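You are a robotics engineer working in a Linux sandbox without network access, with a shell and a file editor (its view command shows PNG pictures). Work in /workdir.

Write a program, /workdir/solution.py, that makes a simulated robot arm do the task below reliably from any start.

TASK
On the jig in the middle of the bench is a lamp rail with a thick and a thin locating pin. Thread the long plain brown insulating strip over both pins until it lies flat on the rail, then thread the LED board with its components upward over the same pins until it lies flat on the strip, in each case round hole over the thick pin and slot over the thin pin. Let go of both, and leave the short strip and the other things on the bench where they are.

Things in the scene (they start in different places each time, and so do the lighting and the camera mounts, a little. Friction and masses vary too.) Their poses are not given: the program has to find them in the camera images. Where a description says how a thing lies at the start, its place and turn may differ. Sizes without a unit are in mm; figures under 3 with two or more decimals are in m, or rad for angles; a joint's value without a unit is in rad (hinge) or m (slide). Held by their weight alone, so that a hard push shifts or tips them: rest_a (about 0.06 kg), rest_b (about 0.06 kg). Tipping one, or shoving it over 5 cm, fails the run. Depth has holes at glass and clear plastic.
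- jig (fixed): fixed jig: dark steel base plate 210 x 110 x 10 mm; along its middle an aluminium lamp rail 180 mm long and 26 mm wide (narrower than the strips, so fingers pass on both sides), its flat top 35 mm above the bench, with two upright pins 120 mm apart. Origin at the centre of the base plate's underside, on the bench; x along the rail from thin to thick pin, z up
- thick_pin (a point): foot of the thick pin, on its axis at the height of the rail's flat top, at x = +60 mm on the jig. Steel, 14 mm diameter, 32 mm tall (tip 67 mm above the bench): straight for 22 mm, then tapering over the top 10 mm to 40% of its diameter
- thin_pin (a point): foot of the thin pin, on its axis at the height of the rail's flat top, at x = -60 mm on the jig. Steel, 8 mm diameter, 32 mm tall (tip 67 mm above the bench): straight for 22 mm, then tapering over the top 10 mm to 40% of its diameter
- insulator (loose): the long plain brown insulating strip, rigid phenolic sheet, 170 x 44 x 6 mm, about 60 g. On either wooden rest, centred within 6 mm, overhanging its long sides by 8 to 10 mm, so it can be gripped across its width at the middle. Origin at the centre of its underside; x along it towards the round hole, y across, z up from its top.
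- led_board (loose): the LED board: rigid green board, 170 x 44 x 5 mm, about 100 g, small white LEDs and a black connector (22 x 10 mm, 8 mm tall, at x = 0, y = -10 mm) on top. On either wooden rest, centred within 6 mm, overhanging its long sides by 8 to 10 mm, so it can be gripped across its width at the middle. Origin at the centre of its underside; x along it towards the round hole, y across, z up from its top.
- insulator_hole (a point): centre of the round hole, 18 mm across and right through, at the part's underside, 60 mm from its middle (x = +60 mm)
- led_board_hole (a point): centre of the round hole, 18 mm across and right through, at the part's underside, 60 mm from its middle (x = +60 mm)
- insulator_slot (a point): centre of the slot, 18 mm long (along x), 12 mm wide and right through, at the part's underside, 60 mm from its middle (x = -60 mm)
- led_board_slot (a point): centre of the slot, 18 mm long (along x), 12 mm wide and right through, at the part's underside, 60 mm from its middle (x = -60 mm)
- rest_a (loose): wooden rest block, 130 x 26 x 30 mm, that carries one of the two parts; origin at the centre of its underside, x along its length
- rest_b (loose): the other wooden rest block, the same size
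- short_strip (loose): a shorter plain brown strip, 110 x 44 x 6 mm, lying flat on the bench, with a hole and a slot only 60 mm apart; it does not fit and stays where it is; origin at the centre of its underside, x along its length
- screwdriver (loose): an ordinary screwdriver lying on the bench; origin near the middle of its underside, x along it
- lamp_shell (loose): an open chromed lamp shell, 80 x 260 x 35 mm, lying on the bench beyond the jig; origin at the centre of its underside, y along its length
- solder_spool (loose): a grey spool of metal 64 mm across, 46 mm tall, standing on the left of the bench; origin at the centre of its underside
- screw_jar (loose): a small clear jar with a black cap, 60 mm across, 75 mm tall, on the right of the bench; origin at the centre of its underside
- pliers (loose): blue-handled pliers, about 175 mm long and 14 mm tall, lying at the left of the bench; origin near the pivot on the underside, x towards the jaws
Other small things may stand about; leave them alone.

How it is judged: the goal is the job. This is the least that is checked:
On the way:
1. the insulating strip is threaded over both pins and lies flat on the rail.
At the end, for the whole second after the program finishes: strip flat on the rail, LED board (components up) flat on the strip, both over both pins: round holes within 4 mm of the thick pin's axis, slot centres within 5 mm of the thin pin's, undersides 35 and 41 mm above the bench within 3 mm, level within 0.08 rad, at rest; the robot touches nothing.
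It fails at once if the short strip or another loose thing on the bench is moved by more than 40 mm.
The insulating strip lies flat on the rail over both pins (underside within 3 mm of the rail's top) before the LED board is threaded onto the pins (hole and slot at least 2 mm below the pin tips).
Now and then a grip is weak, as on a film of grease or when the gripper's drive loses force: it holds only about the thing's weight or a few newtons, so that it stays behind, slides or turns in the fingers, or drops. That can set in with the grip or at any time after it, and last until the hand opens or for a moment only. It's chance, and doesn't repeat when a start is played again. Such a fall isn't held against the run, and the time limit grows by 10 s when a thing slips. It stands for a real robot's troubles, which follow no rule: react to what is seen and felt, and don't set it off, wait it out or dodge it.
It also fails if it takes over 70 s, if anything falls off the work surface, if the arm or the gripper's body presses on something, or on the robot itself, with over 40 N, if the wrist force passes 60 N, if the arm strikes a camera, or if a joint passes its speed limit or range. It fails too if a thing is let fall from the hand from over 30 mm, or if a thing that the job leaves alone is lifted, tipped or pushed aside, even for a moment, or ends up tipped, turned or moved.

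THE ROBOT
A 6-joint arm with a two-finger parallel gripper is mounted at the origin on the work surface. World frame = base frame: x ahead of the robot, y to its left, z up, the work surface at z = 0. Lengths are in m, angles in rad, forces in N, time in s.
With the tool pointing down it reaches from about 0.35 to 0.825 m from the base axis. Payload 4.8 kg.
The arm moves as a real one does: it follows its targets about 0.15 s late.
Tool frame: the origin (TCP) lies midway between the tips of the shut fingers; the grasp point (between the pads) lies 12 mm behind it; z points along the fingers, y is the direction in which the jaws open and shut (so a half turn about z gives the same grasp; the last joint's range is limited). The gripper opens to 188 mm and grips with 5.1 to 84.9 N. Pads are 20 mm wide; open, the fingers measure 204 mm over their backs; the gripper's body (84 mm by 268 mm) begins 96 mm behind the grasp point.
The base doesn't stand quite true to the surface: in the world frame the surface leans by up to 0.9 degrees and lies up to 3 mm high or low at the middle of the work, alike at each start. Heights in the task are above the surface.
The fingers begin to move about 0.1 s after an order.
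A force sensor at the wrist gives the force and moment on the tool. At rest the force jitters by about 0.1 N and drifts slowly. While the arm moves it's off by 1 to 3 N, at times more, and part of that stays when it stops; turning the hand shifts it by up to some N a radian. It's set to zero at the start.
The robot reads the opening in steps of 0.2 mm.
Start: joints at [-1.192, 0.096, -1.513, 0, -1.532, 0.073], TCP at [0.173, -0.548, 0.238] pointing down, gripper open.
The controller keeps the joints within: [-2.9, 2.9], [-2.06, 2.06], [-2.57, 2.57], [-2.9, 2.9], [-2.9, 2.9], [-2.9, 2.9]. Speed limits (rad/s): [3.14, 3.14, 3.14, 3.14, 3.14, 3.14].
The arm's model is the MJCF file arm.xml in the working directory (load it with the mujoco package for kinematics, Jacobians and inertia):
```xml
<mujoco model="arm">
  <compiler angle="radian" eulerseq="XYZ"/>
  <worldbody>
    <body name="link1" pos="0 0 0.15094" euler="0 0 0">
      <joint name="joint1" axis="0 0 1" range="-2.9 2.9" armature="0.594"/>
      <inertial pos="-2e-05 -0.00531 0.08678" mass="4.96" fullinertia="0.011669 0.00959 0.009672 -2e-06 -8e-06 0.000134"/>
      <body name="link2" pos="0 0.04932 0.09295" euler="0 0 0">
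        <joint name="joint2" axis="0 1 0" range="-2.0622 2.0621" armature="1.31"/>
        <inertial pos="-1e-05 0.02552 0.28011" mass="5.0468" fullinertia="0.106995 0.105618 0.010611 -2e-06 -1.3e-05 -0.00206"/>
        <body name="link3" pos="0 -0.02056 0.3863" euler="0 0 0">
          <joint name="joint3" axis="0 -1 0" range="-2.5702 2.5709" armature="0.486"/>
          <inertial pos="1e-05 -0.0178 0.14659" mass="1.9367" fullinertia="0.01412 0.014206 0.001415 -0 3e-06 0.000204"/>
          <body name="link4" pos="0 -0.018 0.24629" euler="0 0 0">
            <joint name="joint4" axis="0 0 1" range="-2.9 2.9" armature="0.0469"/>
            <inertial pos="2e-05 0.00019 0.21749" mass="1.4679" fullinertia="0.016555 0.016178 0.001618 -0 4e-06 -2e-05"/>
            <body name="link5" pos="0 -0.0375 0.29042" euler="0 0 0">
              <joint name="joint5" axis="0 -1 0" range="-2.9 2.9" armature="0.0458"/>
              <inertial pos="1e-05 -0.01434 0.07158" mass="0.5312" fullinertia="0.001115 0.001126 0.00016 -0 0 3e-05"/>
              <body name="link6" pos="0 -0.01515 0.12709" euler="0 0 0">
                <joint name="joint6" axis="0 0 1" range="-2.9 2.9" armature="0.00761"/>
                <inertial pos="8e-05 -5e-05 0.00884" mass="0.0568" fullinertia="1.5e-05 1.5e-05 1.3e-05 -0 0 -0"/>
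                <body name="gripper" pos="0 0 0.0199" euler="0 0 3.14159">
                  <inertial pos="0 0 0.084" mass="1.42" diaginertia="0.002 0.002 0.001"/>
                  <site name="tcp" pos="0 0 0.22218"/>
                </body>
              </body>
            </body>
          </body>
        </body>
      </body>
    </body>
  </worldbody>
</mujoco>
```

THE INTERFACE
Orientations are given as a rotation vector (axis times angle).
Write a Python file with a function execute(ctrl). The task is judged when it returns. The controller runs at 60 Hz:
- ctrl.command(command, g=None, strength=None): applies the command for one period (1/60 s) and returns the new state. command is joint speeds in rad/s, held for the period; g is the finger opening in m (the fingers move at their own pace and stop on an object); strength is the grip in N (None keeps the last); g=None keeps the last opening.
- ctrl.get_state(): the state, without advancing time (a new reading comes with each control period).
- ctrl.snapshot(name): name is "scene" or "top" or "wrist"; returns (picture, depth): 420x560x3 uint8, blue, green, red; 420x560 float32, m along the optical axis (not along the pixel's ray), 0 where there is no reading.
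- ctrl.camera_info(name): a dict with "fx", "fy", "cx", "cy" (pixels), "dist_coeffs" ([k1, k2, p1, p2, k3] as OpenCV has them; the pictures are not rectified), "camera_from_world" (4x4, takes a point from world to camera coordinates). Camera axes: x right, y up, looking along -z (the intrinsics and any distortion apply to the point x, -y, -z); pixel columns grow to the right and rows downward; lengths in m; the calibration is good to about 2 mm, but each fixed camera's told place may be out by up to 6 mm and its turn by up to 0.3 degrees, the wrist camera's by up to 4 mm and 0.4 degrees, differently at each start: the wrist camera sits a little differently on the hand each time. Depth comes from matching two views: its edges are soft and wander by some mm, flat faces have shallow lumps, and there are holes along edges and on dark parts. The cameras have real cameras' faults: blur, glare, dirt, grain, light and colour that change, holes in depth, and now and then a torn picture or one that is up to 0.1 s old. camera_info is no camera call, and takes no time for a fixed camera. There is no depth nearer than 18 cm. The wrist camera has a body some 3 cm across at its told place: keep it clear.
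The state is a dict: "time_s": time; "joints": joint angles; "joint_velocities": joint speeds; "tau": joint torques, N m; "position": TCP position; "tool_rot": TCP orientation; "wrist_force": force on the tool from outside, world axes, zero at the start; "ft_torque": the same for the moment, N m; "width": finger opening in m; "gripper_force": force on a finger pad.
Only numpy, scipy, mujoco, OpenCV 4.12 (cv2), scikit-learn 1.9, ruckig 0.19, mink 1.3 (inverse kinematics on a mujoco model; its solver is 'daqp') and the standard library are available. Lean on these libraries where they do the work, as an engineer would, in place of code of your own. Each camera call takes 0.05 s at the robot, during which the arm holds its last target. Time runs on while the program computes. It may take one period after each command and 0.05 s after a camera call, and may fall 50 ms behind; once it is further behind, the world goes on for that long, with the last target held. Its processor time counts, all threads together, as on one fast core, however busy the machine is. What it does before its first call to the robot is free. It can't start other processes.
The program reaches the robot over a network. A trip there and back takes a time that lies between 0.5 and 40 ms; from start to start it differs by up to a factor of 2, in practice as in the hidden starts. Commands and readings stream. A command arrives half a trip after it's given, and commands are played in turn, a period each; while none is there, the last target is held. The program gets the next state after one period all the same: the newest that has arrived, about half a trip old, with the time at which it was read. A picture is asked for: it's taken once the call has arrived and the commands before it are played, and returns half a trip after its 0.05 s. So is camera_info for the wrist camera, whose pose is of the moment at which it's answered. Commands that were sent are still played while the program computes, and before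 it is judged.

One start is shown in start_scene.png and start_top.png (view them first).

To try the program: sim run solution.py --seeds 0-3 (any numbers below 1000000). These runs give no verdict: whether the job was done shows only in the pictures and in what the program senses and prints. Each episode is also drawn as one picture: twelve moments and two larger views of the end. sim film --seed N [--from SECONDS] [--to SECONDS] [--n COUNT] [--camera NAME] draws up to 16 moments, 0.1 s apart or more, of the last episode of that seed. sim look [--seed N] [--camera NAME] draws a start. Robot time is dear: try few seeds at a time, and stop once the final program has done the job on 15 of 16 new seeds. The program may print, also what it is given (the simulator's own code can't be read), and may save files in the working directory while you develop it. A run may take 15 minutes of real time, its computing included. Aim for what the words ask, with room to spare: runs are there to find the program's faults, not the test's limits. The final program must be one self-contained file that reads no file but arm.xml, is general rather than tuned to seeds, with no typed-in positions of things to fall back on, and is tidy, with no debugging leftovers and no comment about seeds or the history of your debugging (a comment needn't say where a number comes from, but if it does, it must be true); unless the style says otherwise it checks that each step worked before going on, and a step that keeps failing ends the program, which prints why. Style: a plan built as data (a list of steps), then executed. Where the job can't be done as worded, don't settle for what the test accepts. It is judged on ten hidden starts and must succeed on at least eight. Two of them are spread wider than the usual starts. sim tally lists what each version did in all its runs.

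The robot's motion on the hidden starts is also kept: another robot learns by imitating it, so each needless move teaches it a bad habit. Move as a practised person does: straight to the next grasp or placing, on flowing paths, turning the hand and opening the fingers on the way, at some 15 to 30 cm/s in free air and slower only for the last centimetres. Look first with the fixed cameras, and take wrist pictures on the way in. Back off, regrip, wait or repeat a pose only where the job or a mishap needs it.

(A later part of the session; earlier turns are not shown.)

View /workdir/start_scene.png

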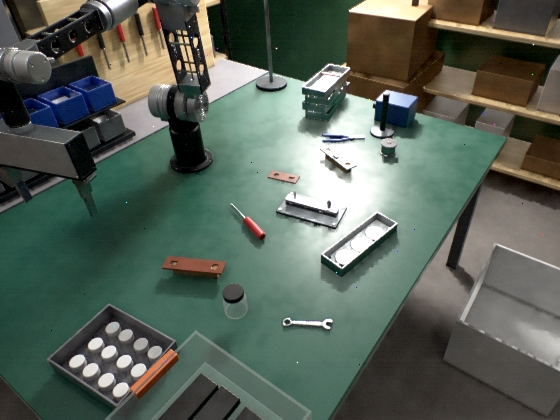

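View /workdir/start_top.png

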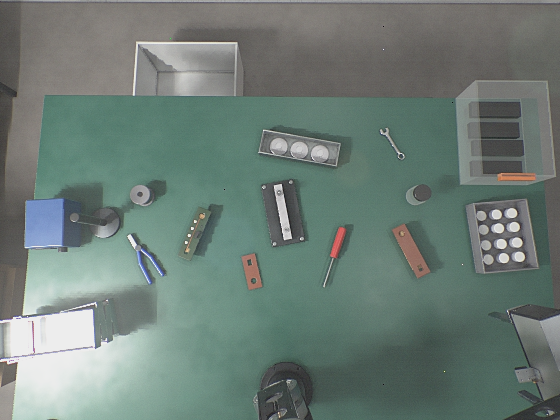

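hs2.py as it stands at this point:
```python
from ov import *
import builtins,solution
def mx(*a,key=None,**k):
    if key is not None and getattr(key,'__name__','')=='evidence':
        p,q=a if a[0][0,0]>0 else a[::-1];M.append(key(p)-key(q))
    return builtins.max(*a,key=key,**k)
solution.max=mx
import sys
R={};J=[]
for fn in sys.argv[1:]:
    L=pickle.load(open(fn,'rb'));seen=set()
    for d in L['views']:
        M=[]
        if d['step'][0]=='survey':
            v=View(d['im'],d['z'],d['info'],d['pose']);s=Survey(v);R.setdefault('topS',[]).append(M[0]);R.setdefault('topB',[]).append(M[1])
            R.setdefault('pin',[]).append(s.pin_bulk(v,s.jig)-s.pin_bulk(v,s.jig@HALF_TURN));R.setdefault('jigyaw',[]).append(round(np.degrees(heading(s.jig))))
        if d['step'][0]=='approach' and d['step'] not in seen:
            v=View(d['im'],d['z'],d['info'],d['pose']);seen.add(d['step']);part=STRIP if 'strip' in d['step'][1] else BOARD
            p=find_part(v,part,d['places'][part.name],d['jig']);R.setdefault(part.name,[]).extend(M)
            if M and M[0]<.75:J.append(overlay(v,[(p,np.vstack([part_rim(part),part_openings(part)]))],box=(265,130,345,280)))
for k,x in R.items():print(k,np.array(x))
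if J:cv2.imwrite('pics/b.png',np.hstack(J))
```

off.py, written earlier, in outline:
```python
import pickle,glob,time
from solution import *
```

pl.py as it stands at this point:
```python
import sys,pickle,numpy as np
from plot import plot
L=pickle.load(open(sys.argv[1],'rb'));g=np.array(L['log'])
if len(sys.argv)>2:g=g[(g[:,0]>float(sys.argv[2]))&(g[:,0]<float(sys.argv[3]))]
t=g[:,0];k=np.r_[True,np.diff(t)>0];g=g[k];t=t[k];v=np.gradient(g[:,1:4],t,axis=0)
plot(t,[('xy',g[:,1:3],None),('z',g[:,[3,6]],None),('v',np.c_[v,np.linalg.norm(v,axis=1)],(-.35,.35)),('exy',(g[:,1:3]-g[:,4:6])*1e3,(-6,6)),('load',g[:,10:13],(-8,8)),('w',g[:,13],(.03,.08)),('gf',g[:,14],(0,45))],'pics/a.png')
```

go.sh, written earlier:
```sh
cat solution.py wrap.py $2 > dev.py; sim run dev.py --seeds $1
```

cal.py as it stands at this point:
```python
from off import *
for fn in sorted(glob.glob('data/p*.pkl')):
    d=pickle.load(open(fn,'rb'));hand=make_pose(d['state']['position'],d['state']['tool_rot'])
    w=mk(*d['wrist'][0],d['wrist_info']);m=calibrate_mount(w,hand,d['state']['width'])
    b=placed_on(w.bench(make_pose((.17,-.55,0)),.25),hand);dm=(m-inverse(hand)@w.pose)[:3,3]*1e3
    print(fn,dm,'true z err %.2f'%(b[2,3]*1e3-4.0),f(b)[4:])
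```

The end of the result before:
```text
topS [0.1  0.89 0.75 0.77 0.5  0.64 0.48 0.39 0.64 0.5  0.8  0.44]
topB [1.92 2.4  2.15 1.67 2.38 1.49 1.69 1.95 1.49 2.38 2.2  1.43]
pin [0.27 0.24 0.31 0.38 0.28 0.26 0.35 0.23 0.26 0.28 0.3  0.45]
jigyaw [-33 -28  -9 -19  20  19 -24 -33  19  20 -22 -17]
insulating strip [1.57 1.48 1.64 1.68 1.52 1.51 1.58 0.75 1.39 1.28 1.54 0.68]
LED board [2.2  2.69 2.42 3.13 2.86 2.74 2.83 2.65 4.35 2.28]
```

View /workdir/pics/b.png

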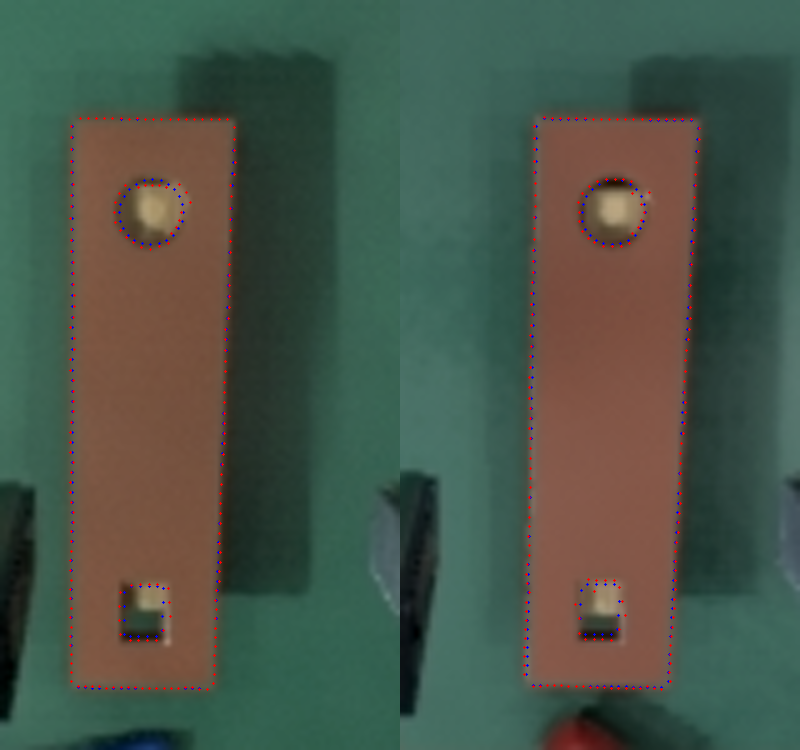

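```bash
cd /workdir; mkdir -p old; mv data/r*.pkl old/; cat > rev.py <<'E'

_fa=Job.facing
def _facing(self,pose,turn=np.eye(4)):
    if turn[0,0]<.5: return _fa(self,pose,turn)
    return pose@HALF_TURN if all(abs(wrist_turn(e@HALF_TURN))<WRIST_TURN for e in(pose,self.jig)) else None
Job.facing=_facing
E
sh go.sh 11,13 rev.py; python hs2.py data/r*.pkl; mv data/r*.pkl old/; sh go.sh 20-27
```

```text
seed 11: ran (25.12 s, 0.12 s of it while the program computed)
  peaks (forces smoothed over 0.04 s; joint_speed as a share of its limit): {'wrist_N': 3.49, 'joint_speed': 0.42}
  printed:
      4.1 approach v1 [437.5, 261.8, 28.5, -50.0, -0.9, -0.1]
      5.5 grasp    v0 w 43.6 err [ 0.  -0.1 -0.1] F [1.2 1.4 1.4]
      8.0 align    v1 hand [0.2, 0.3, 12.1, -179.9, 0.0, 0.0] djig [-0.7, 0.8, 0.1, -0.1, -0.1, 0.5]
      9.5 thread   v0 err [-0.1 -0.1 -0. ] F [0.3 0.5 2.5]
    the insulating strip is in place
      9.7 release  v1 [-0.4, -0.2, -0.1, -0.1, -0.1, -0.4]
     14.9 approach v1 [493.9, -376.4, 36.8, -5.6, -0.3, -0.1]
     16.2 grasp    v0 w 43.6 err [-0.4 -0.4 -0.1] F [1.8 1.  1.3]
     21.5 align    v1 hand [-0.4, 0.2, 7.3, -179.9, -0.2, 0.5] djig [0.0, -0.0, -0.1, -0.1, 0.0, -0.0]
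     23.0 thread   v0 err [-0.1 -0.   1.7] F [0.7 0.5 2.6]
    the LED board is in place
     23.2 release  v1 [-0.2, 0.1, 0.4, -0.1, -0.1, 0.3]
    done
    data/r32527.pkl
seed 13: ran (18.06 s, 0.12 s of it while the program computed)
  peaks (forces smoothed over 0.04 s; joint_speed as a share of its limit): {'wrist_N': 3.74, 'joint_speed': 0.34}
  printed:
      3.5 approach v1 [568.3, -212.5, 36.9, -52.4, -0.4, -0.1]
      4.9 grasp    v0 w 43.6 err [-0.1 -0.1 -0.1] F [0.9 2.  2. ]
      6.9 align    v1 hand [-0.5, 0.4, 12.5, -180.0, -0.1, -0.0] djig [-0.2, -0.5, -0.6, -0.3, 0.7, 0.0]
      8.5 thread   v0 err [-0.   0.1  0.4] F [0.4 0.7 2.7]
    the insulating strip is in place
      8.7 release  v1 [-0.0, -0.0, 0.3, 0.1, -0.0, 0.2]
     10.9 approach v1 [454.3, 281.6, 28.9, 44.2, 0.3, -0.6]
     12.2 grasp    v0 w 169.1 err [ 0.5 -0.8 -0. ] F [1.  1.8 2. ]
     14.4 align    v1 hand [0.8, 0.2, 5.2, -89.8, 0.0, 0.9] djig [-0.5, -0.4, 0.1, -0.0, -0.5, -0.1]
     15.9 thread   v0 err [-0.1 -0.1  0.7] F [0.7 0.6 2.9]
    the LED board is in place
     16.1 release  v1 [-0.1, 0.0, 0.6, 0.3, 0.1, 0.4]
    done
    data/r32528.pkl
seed 11 drawn, picture: /workdir/pics/film_27_11.png
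seed 13 drawn, picture: /workdir/pics/film_27_13.png
2 run
topS [0.39 0.44]
topB [1.95 1.43]
pin [0.23 0.45]
jigyaw [-33 -17]
insulating strip [1.07 1.55]
LED board [3.03 2.69]
seed 20: ran (18.53 s, 0.15 s of it while the program computed)
  peaks (forces smoothed over 0.04 s; joint_speed as a share of its limit): {'wrist_N': 3.64, 'joint_speed': 0.26}
  printed:
      3.9 approach v1 [444.9, 209.1, 31.6, 41.7, 0.8, -0.6]
      5.3 grasp    v0 w 43.6 err [ 0.  -0.2 -0.1] F [1.5 1.7 1.6]
      7.5 align    v1 hand [0.5, 0.4, 12.1, -0.1, -0.0, -0.1] djig [1.0, -0.1, -1.2, -0.7, 0.3, 0.4]
      9.3 thread   v0 err [-0.1 -0.  -0.1] F [0.9 0.5 2.6]
    the insulating strip is in place
      9.5 release  v1 [-0.3, -0.1, 0.2, 0.1, -0.0, 0.1]
     11.3 approach v1 [630.7, -186.9, 36.8, -2.4, 0.2, -0.0]
     12.7 grasp    v0 w 43.4 err [-0.1 -0.2 -0.1] F [0.9 1.8 1.7]
     14.4 align    v1 hand [0.6, 0.3, 7.3, -0.1, 0.1, -0.2] djig [-0.3, 0.5, 0.0, 0.1, -0.0, -0.0]
     16.4 thread   v0 err [-0.2 -0.   0.4] F [0.7 0.8 3.1]
    the LED board is in place
     16.6 release  v1 [0.4, -0.1, 0.4, 0.0, 0.1, 0.5]
    done
    data/r2085.pkl
seed 21: ran (18.27 s, 0.14 s of it while the program computed)
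  peaks (forces smoothed over 0.04 s; joint_speed as a share of its limit): {'wrist_N': 4.39, 'joint_speed': 0.35}
  printed:
      4.1 approach v1 [579.5, 211.2, 33.9, -38.4, -0.7, -0.9]
      5.5 grasp    v0 w 43.6 err [-0.1  0.  -0.1] F [1.3 1.1 2. ]
      7.2 align    v1 hand [-0.0, 0.5, 11.5, -0.1, 0.1, -0.3] djig [0.2, -1.0, 0.9, 0.2, 0.2, -0.6]
      8.8 thread   v0 err [-0.1 -0.1 -0.5] F [0.8 0.5 2.8]
    the insulating strip is in place
      9.0 release  v1 [0.2, -0.2, -0.6, 0.2, -0.1, 0.0]
     11.0 approach v1 [517.4, -168.0, 38.5, -1.1, -0.1, -0.6]
     12.3 grasp    v0 w 43.3 err [-0.   0.2 -0.1] F [1.  1.1 1.4]
     14.3 align    v1 hand [0.1, 0.5, 6.5, -0.0, -0.1, 0.1] djig [-0.7, 0.7, -0.7, -0.2, 0.1, -0.1]
     16.1 thread   v0 err [-0.1 -0.   0.6] F [0.6 1.2 3. ]
    the LED board is in place
     16.3 release  v1 [0.1, -0.2, 0.5, 0.0, -0.2, 0.6]
    done
    data/r2084.pkl
seed 22: ran (20.81 s, 0.15 s of it while the program computed)
  peaks (forces smoothed over 0.04 s; joint_speed as a share of its limit): {'wrist_N': 3.62, 'joint_speed': 0.5}
  printed:
      2.3 approach v1 [452.0, -272.6, 36.1, 28.2, 0.3, -0.5]
      3.8 grasp    v0 w 43.6 err [-0.1 -0.1 -0. ] F [1.  0.7 1.2]
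    4.0 s, carry: the grip on the insulating strip went weak
    4.2 s, recover: the part slipped out of the fingers
      5.1 approach v1 [446.6, -268.7, 36.1, 28.4, 0.3, -0.6]
      6.5 grasp    v0 w 43.6 err [-0.   0.2 -0.1] F [0.9 0.5 1.6]
      8.7 align    v1 hand [0.2, -0.0, 12.3, -179.8, 0.1, -0.1] djig [0.2, 1.8, -1.1, 0.2, 0.4, 0.3]
     10.4 thread   v0 err [-0.1 -0.   0.4] F [0.6 1.  2.6]
    the insulating strip is in place
     10.6 release  v1 [-0.2, -0.0, 0.5, -0.1, -0.1, -0.2]
     13.3 approach v1 [601.6, 269.4, 27.4, -18.2, -0.5, -0.5]
     14.7 grasp    v0 w 43.6 err [ 0.1 -0.  -0.1] F [1.2 2.6 1.8]
     17.1 align    v1 hand [-0.4, -0.0, 8.0, 0.2, 0.1, -0.3] djig [-2.6, 0.0, -0.0, -0.1, -0.3, -0.2]
     18.6 thread   v0 err [-0.1 -0.1  2.5] F [0.8 0.5 2.8]
    the LED board is in place
     18.9 release  v1 [0.6, -0.8, 0.7, -0.1, 0.1, 0.4]
    done
    data/r2086.pkl
seed 23: ran (17.49 s, 0.16 s of it while the program computed)
  peaks (forces smoothed over 0.04 s; joint_speed as a share of its limit): {'wrist_N': 3.71, 'joint_speed': 0.18}
  printed:
      2.4 approach v1 [460.0, -258.2, 39.5, -31.9, -0.3, -0.5]
      3.8 grasp    v0 w 43.6 err [-0.2 -0.3 -0. ] F [1.1 0.6 2.3]
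      6.1 align    v1 hand [0.4, 0.3, 11.8, 0.0, -0.0, -0.2] djig [-1.6, 1.1, -0.8, -0.2, 0.3, -0.2]
      7.9 thread   v0 err [-0.1  0.  -0.2] F [0.8 0.6 2.7]
    the insulating strip is in place
      8.1 release  v1 [0.1, -0.1, -0.2, 0.1, 0.2, -0.3]
     10.2 approach v1 [474.6, 275.7, 31.1, 7.0, 0.1, -0.4]
     11.6 grasp    v0 w 43.4 err [-0.1  0.  -0.1] F [0.8 1.1 1.6]
     13.7 align    v1 hand [0.4, 0.3, 6.9, 0.1, 0.1, -0.2] djig [-0.1, -0.1, 0.0, 0.1, -0.0, -0.0]
     15.3 thread   v0 err [-0.1 -0.1  0.2] F [0.6 0.8 2.6]
    the LED board is in place
     15.5 release  v1 [0.0, -0.3, 0.2, -0.0, 0.1, 0.7]
    done
    data/r2087.pkl
seed 24: ran (17.45 s, 0.13 s of it while the program computed)
  peaks (forces smoothed over 0.04 s; joint_speed as a share of its limit): {'wrist_N': 4.46, 'joint_speed': 0.2}
  printed:
      2.9 approach v1 [591.1, -177.3, 37.4, -17.2, -0.4, -0.5]
      4.2 grasp    v0 w 43.6 err [-0.3 -1.  -0. ] F [1.4 2.1 2.6]
      6.2 align    v1 hand [0.3, 0.2, 12.1, 0.2, -0.1, 0.0] djig [1.2, -0.8, -0.4, -0.2, -0.0, -0.1]
      7.6 thread   v0 err [-0.1 -1.  -0.2] F [0.6 0.7 3. ]
    the insulating strip is in place
      7.8 release  v1 [-0.1, -1.2, -0.1, -0.1, -0.1, 0.2]
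     10.1 approach v1 [463.2, 369.1, 28.6, -8.9, -0.3, -0.3]
     11.4 grasp    v0 w 43.4 err [ 0.4 -0.5 -0. ] F [0.8 1.4 1.5]
     13.8 align    v1 hand [-0.3, 0.1, 7.1, 0.2, -0.1, 0.4] djig [-0.0, 0.2, 0.1, -0.0, 0.0, 0.0]
     15.3 thread   v0 err [-0.1 -0.   0.3] F [0.7 0.9 2.6]
    the LED board is in place
     15.5 release  v1 [-0.0, -0.1, 0.1, -0.1, 0.1, 0.6]
    done
    data/r4082.pkl
seed 25: ran (18.47 s, 0.13 s of it while the program computed)
  peaks (forces smoothed over 0.04 s; joint_speed as a share of its limit): {'wrist_N': 3.54, 'joint_speed': 0.37}
  printed:
      2.2 approach v1 [479.0, -361.1, 40.1, 26.7, 0.1, -0.4]
      3.6 grasp    v0 w 43.6 err [-0.  -0.  -0.1] F [1.6 1.6 2. ]
      5.6 align    v1 hand [-0.8, 0.5, 11.6, -0.2, 0.1, -0.2] djig [1.3, 1.3, 0.5, -0.2, -0.2, 0.3]
      7.2 thread   v0 err [-0.1 -0.2 -0.4] F [1.  0.9 3. ]
    the insulating strip is in place
      7.4 release  v1 [-0.4, -0.3, -0.4, -0.0, 0.1, -0.1]
     10.4 approach v1 [432.0, 360.0, 29.0, 29.0, 0.2, -0.2]
     11.7 grasp    v0 w 43.4 err [ 0.4 -0.6 -0. ] F [1.1 1.9 2.8]
     14.8 align    v1 hand [-1.2, 0.4, 6.6, -0.0, -0.0, 0.5] djig [0.1, -0.2, 0.1, 0.0, -0.0, 0.0]
     16.3 thread   v0 err [-0.1  0.1 -0. ] F [0.5 0.6 3. ]
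    the LED board is in place
     16.5 release  v1 [0.1, -0.2, -0.1, -0.0, -0.1, 0.4]
    done
    data/r4138.pkl
seed 26: ran (20.23 s, 0.15 s of it while the program computed)
  peaks (forces smoothed over 0.04 s; joint_speed as a share of its limit): {'wrist_N': 4.49, 'joint_speed': 0.31}
  printed:
      4.2 approach v1 [490.9, 286.4, 31.2, -8.7, -0.0, -0.5]
      5.6 grasp    v0 w 43.6 err [-0.  -0.2 -0.1] F [1.2 1.  1.9]
      7.7 align    v1 hand [0.1, 0.1, 11.7, -0.1, -0.1, -0.5] djig [0.5, -1.1, 0.5, -0.2, 0.3, 0.0]
      9.2 thread   v0 err [-0.  -0.1 -0.3] F [0.6 0.7 3.1]
    the insulating strip is in place
      9.4 release  v1 [-0.2, -0.1, -0.3, -0.0, 0.1, 0.1]
     12.2 approach v1 [408.9, -367.5, 39.5, -5.0, -0.0, -0.1]
     13.5 grasp    v0 w 43.4 err [-0.2 -0.2 -0.1] F [0.9 1.4 2.3]
     16.2 align    v1 hand [0.2, 0.2, 6.8, 0.2, -0.1, 0.0] djig [0.3, -0.1, 0.1, 0.0, 0.0, -0.0]
     18.1 thread   v0 err [-0.2 -0.1  0.1] F [0.6 0.4 2.8]
    the LED board is in place
     18.3 release  v1 [-0.1, -0.2, -0.3, 0.0, -0.0, 0.7]
    done
    data/r4312.pkl
seed 27: ran (16.97 s, 0.15 s of it while the program computed)
  peaks (forces smoothed over 0.04 s; joint_speed as a share of its limit): {'wrist_N': 3.75, 'joint_speed': 0.27}
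  printed:
      2.9 approach v1 [599.4, -185.4, 35.9, -33.1, -0.7, -1.0]
      4.3 grasp    v0 w 43.6 err [-0.1 -0.  -0.1] F [0.5 1.4 1.6]
      6.5 align    v1 hand [0.6, 0.3, 12.2, 0.3, 0.1, 0.1] djig [0.0, -0.4, 1.6, -0.2, 0.2, -0.1]
      8.2 thread   v0 err [-0.1 -0.  -0.1] F [0.5 0.5 2.7]
    the insulating strip is in place
      8.4 release  v1 [-0.2, -0.1, -0.1, -0.0, 0.1, 0.1]
     10.1 approach v1 [603.4, 250.3, 28.9, -33.3, -0.7, -0.7]
     11.5 grasp    v0 w 43.6 err [-0.1  0.1 -0.1] F [0.8 1.9 2.1]
     13.3 align    v1 hand [-0.1, 0.1, 7.4, 0.3, 0.0, 0.3] djig [-0.1, 0.1, 0.1, -0.0, -0.0, -0.0]
     14.8 thread   v0 err [-0.1 -0.3  1. ] F [0.5 0.6 2.7]
    the LED board is in place
     15.0 release  v1 [0.4, -0.5, 0.2, -0.3, 0.0, 1.0]
    done
    data/r4804.pkl
seed 20 drawn, picture: /workdir/pics/film_35_20.png
seed 21 drawn, picture: /workdir/pics/film_35_21.png
seed 22 drawn, picture: /workdir/pics/film_35_22.png
seed 23 drawn, picture: /workdir/pics/film_35_23.png
seed 24 drawn, picture: /workdir/pics/film_35_24.png
seed 25 drawn, picture: /workdir/pics/film_35_25.png
seed 26 drawn, picture: /workdir/pics/film_35_26.png
seed 27 drawn, picture: /workdir/pics/film_35_27.png
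8 run
```

```bash
cd /workdir; cat > tall.py <<'E'
from off import *
ims=[]
for fn in sorted(glob.glob('data/r*.pkl')+glob.glob('old/r*.pkl')):
    d=pickle.load(open(fn,'rb'))['views'][0];v=View(d['im'],d['z'],d['info'],d['pose']);s=Survey(v)
    c=v.cloud(np.eye(4),1);c=c[(c[:,2]>.11)&(c[:,2]<.5)&(c[:,0]>.3)&(c[:,1]>-.5)];o=[]
    for p in s.parts.values():
        l=abs(apply(inverse(p),c)[:,:2])-[.042,.134];dd=np.linalg.norm(np.maximum(l,0),axis=1);k=np.argsort(dd)[3];o+=[dd[k],*c[k]]
    print(fn,len(s.raised_bars()),np.array(o))
E
python tall.py; python hs2.py data/r*.pkl; python pl.py data/r2087.pkl
```

View /workdir/pics/a.png

View /workdir/pics/film_35_24.png

```text
data/r2084.pkl 4 [ 0.27  0.52  0.59  0.11  0.26  0.3  -0.49  0.45]
data/r2085.pkl 4 [0.28 0.5  0.58 0.12 0.64 0.51 0.58 0.13]
data/r2086.pkl 4 [0.73 0.5  0.59 0.17 0.2  0.51 0.58 0.14]
data/r2087.pkl 4 [0.71 0.51 0.58 0.17 0.17 0.51 0.58 0.17]
data/r4082.pkl 4 [0.64 0.5  0.6  0.15 0.09 0.5  0.6  0.15]
data/r4138.pkl 4 [0.81 0.5  0.59 0.14 0.14 0.5  0.59 0.15]
data/r4312.pkl 4 [0.17 0.51 0.59 0.13 0.83 0.51 0.59 0.16]
data/r4804.pkl 4 [ 0.29  0.3  -0.49  0.41  0.25  0.51  0.59  0.15]
old/r14188.pkl 4 [ 0.16  0.3  -0.49  0.37  0.33  0.52  0.59  0.15]
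old/r14189.pkl 4 [ 0.23  0.3  -0.5   0.38  0.11  0.52  0.59  0.16]
old/r14191.pkl 4 [0.18 0.51 0.59 0.15 0.82 0.51 0.59 0.16]
old/r14193.pkl 4 [ 0.2   0.3  -0.5   0.42  0.12  0.51  0.59  0.16]
old/r19235.pkl 4 [0.14 0.51 0.59 0.14 0.83 0.51 0.59 0.15]
old/r19237.pkl 4 [ 0.09  0.51  0.59  0.12  0.    0.3  -0.48  0.37]
old/r19239.pkl 4 [0.65 0.52 0.59 0.14 0.21 0.51 0.59 0.13]
old/r19241.pkl 3 [0.21 0.5  0.59 0.11 0.83 0.5  0.59 0.11]
old/r25614.pkl 4 [ 0.09  0.51  0.59  0.12  0.    0.3  -0.48  0.37]
old/r25615.pkl 4 [0.14 0.51 0.59 0.14 0.83 0.51 0.59 0.15]
old/r25616.pkl 4 [0.6  0.51 0.59 0.15 0.11 0.51 0.59 0.15]
old/r25619.pkl 4 [ 0.25  0.3  -0.48  0.37  0.21  0.5   0.6   0.11]
old/r32527.pkl 3 [0.21 0.5  0.59 0.11 0.83 0.5  0.59 0.11]
old/r32528.pkl 4 [ 0.25  0.3  -0.48  0.37  0.21  0.5   0.6   0.11]
topS [0.15 0.87 0.33 0.73 0.43 0.55 0.85 1.18]
topB [1.76 1.69 2.41 2.43 1.73 1.97 2.7  2.2 ]
pin [0.33 0.4  0.49 0.43 0.4  0.13 0.22 0.34]
jigyaw [-29   2  31 -27   0  -9  14 -12]
insulating strip [1.03 1.36 0.79 0.91 1.4  1.8  0.71 1.6 ]
LED board [2.04 2.67 3.29 2.52 1.91 4.21 2.87 2.4 ]
```

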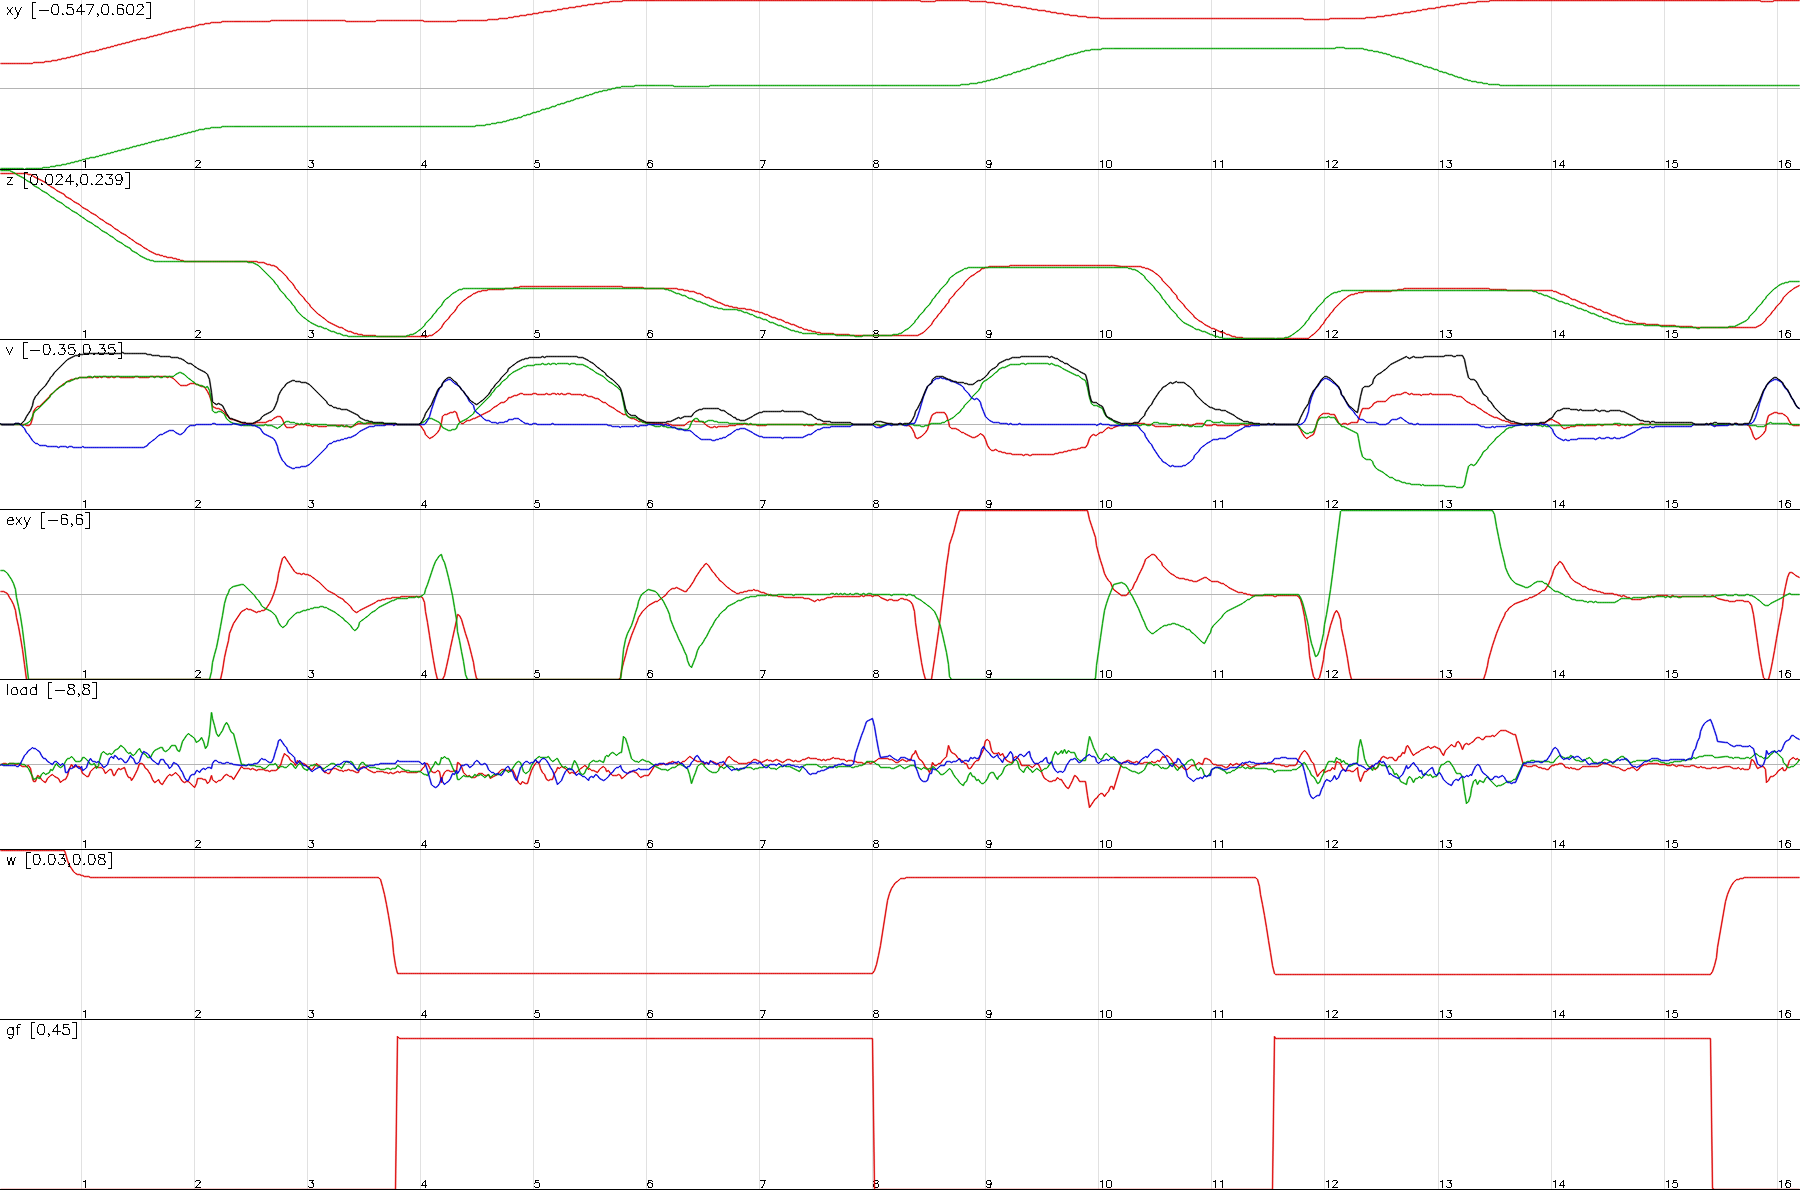

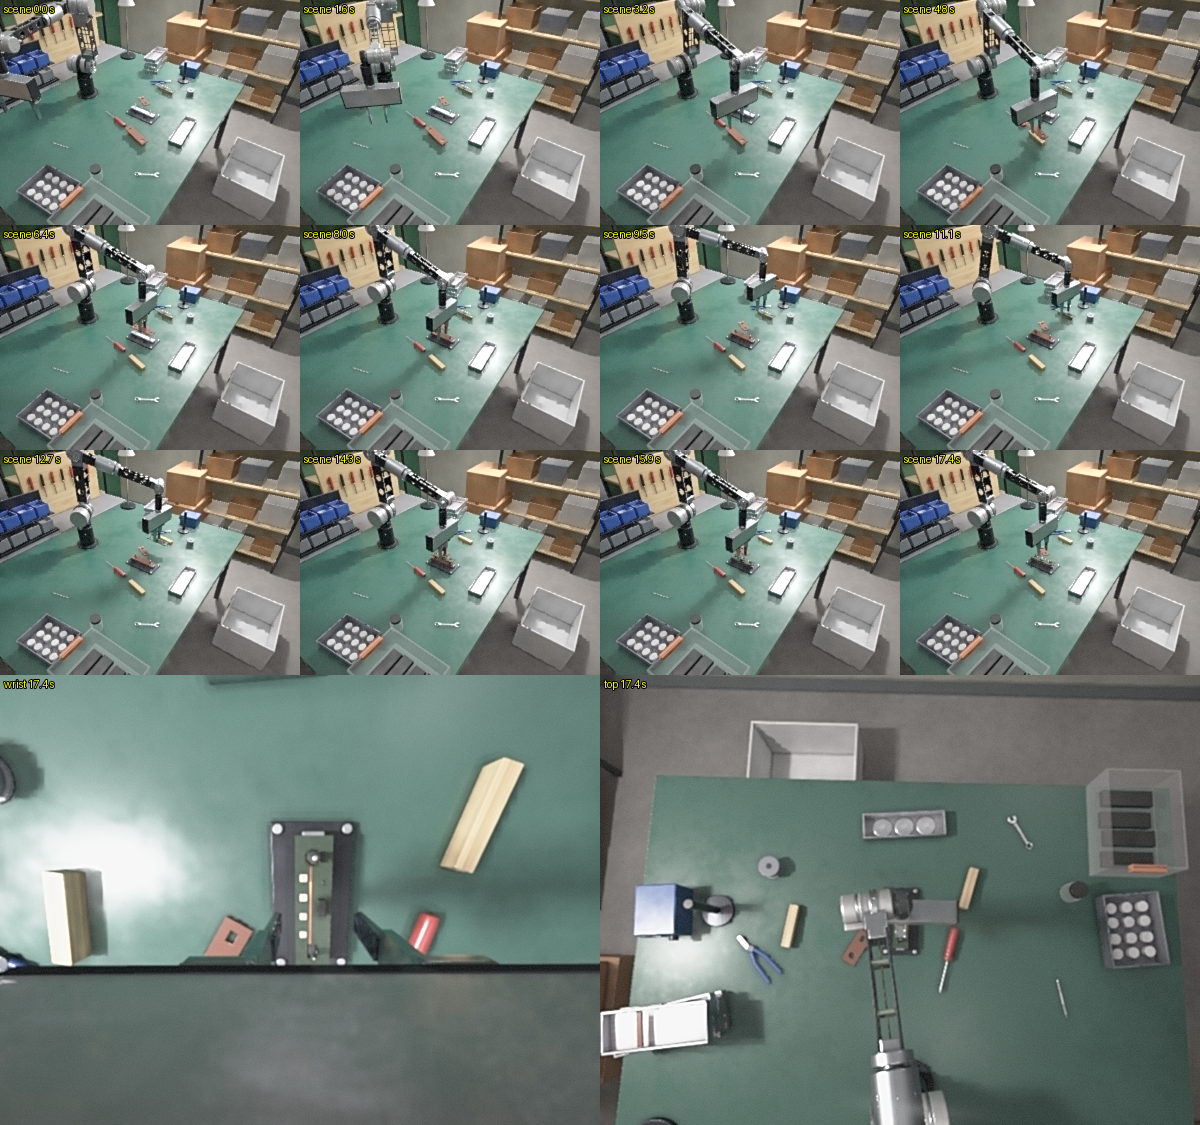

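```bash
cd /workdir; cat > pin.py <<'E'
from off import *
V={}
for fn in sorted(glob.glob('data/p*.pkl')):
    d=pickle.load(open(fn,'rb'))
    for k in(0,1):V[fn,k]=mk(*d['top'][k],d['top_info'])
for fn in sorted(glob.glob('data/r*.pkl')+glob.glob('old/r*.pkl')):
    d=pickle.load(open(fn,'rb'))['views'][0];V[round(float(d['pose'][0,3]),5)]=View(d['im'],d['z'],d['info'],d['pose'])
R=[]
for k,v in V.items():
    s=Survey(v);r=[]
    for j in(s.jig,s.jig@HALF_TURN):
        def S(img,xs,ys,z):return sample(img,v.project(apply(j,np.array([[(x,y,z) for x in xs] for y in ys]))))
        g=np.linspace(-.005,.005,5);G=np.linspace(-.009,.009,7);H=v.heights(j);o=[]
        ref=np.median(S(v.colour,np.linspace(-.04,.04,20),g,.035).reshape(-1,3),0)
        hr=np.median(S(H,np.linspace(-.04,.04,20),g,.035))
        o.append((np.minimum(S(H,.06+g,g,.047),.067).mean()-.035)/.032)
        o.append((np.minimum(S(H,.06+G,G,.052),.067).mean()-.035)/.032)
        loc=np.median(np.r_[S(H,[.035,.039,.081,.084],g,.035).ravel()])
        o.append((np.minimum(S(H,.06+g,g,.055),.067).mean()-loc)/.032)
        o.append(1-S(v.colour,.06+g,g,.047)[...,0].mean()/S(v.colour,.035+g,g,.035)[...,0].mean())
        o.append(abs(S(v.colour,.06+g,g,.047)[...,0]/ref[0]-1).mean())
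        a=np.linspace(0,6.28,16);ring=sample(v.colour,v.project(apply(j,np.c_[.06+.0055*np.cos(a),.0055*np.sin(a),a*0+.05][None])))[...,0]
        o.append(abs(ring/ref[0]-1).mean())
        r.append(o)
    R.append(np.subtract(*r))
R=np.array(R);print(len(R));print(R.mean(0),R.std(0),R.min(0),R.mean(0)/R.std(0),sep='\n')
for w in([1,0,0,1,0,0],[0,0,1,0,0,1],[1,0,1,0,0,2],[0,0,1,0,1,0],[0,0,1,1,0,1]):x=R@w;print(w,x.mean()/x.std(),x.min()/x.mean())
E
python pin.py
```

```text
29
[0.23 0.16 0.23 0.09 0.12 0.16]
[0.08 0.07 0.07 0.05 0.06 0.06]
[ 0.09  0.    0.07 -0.03 -0.03 -0.  ]
[2.8  2.11 3.18 1.99 2.11 2.43]
[1, 0, 0, 1, 0, 0] 3.6775122744043998 0.3950910848727729
[0, 0, 1, 0, 0, 1] 4.1946514169233655 0.5486794321035279
[1, 0, 1, 0, 0, 2] 4.239903946754712 0.5660781209226469
[0, 0, 1, 0, 1, 0] 4.058652496308503 0.4297122384914955
[0, 0, 1, 1, 0, 1] 3.9839939812483043 0.480651045409752
```

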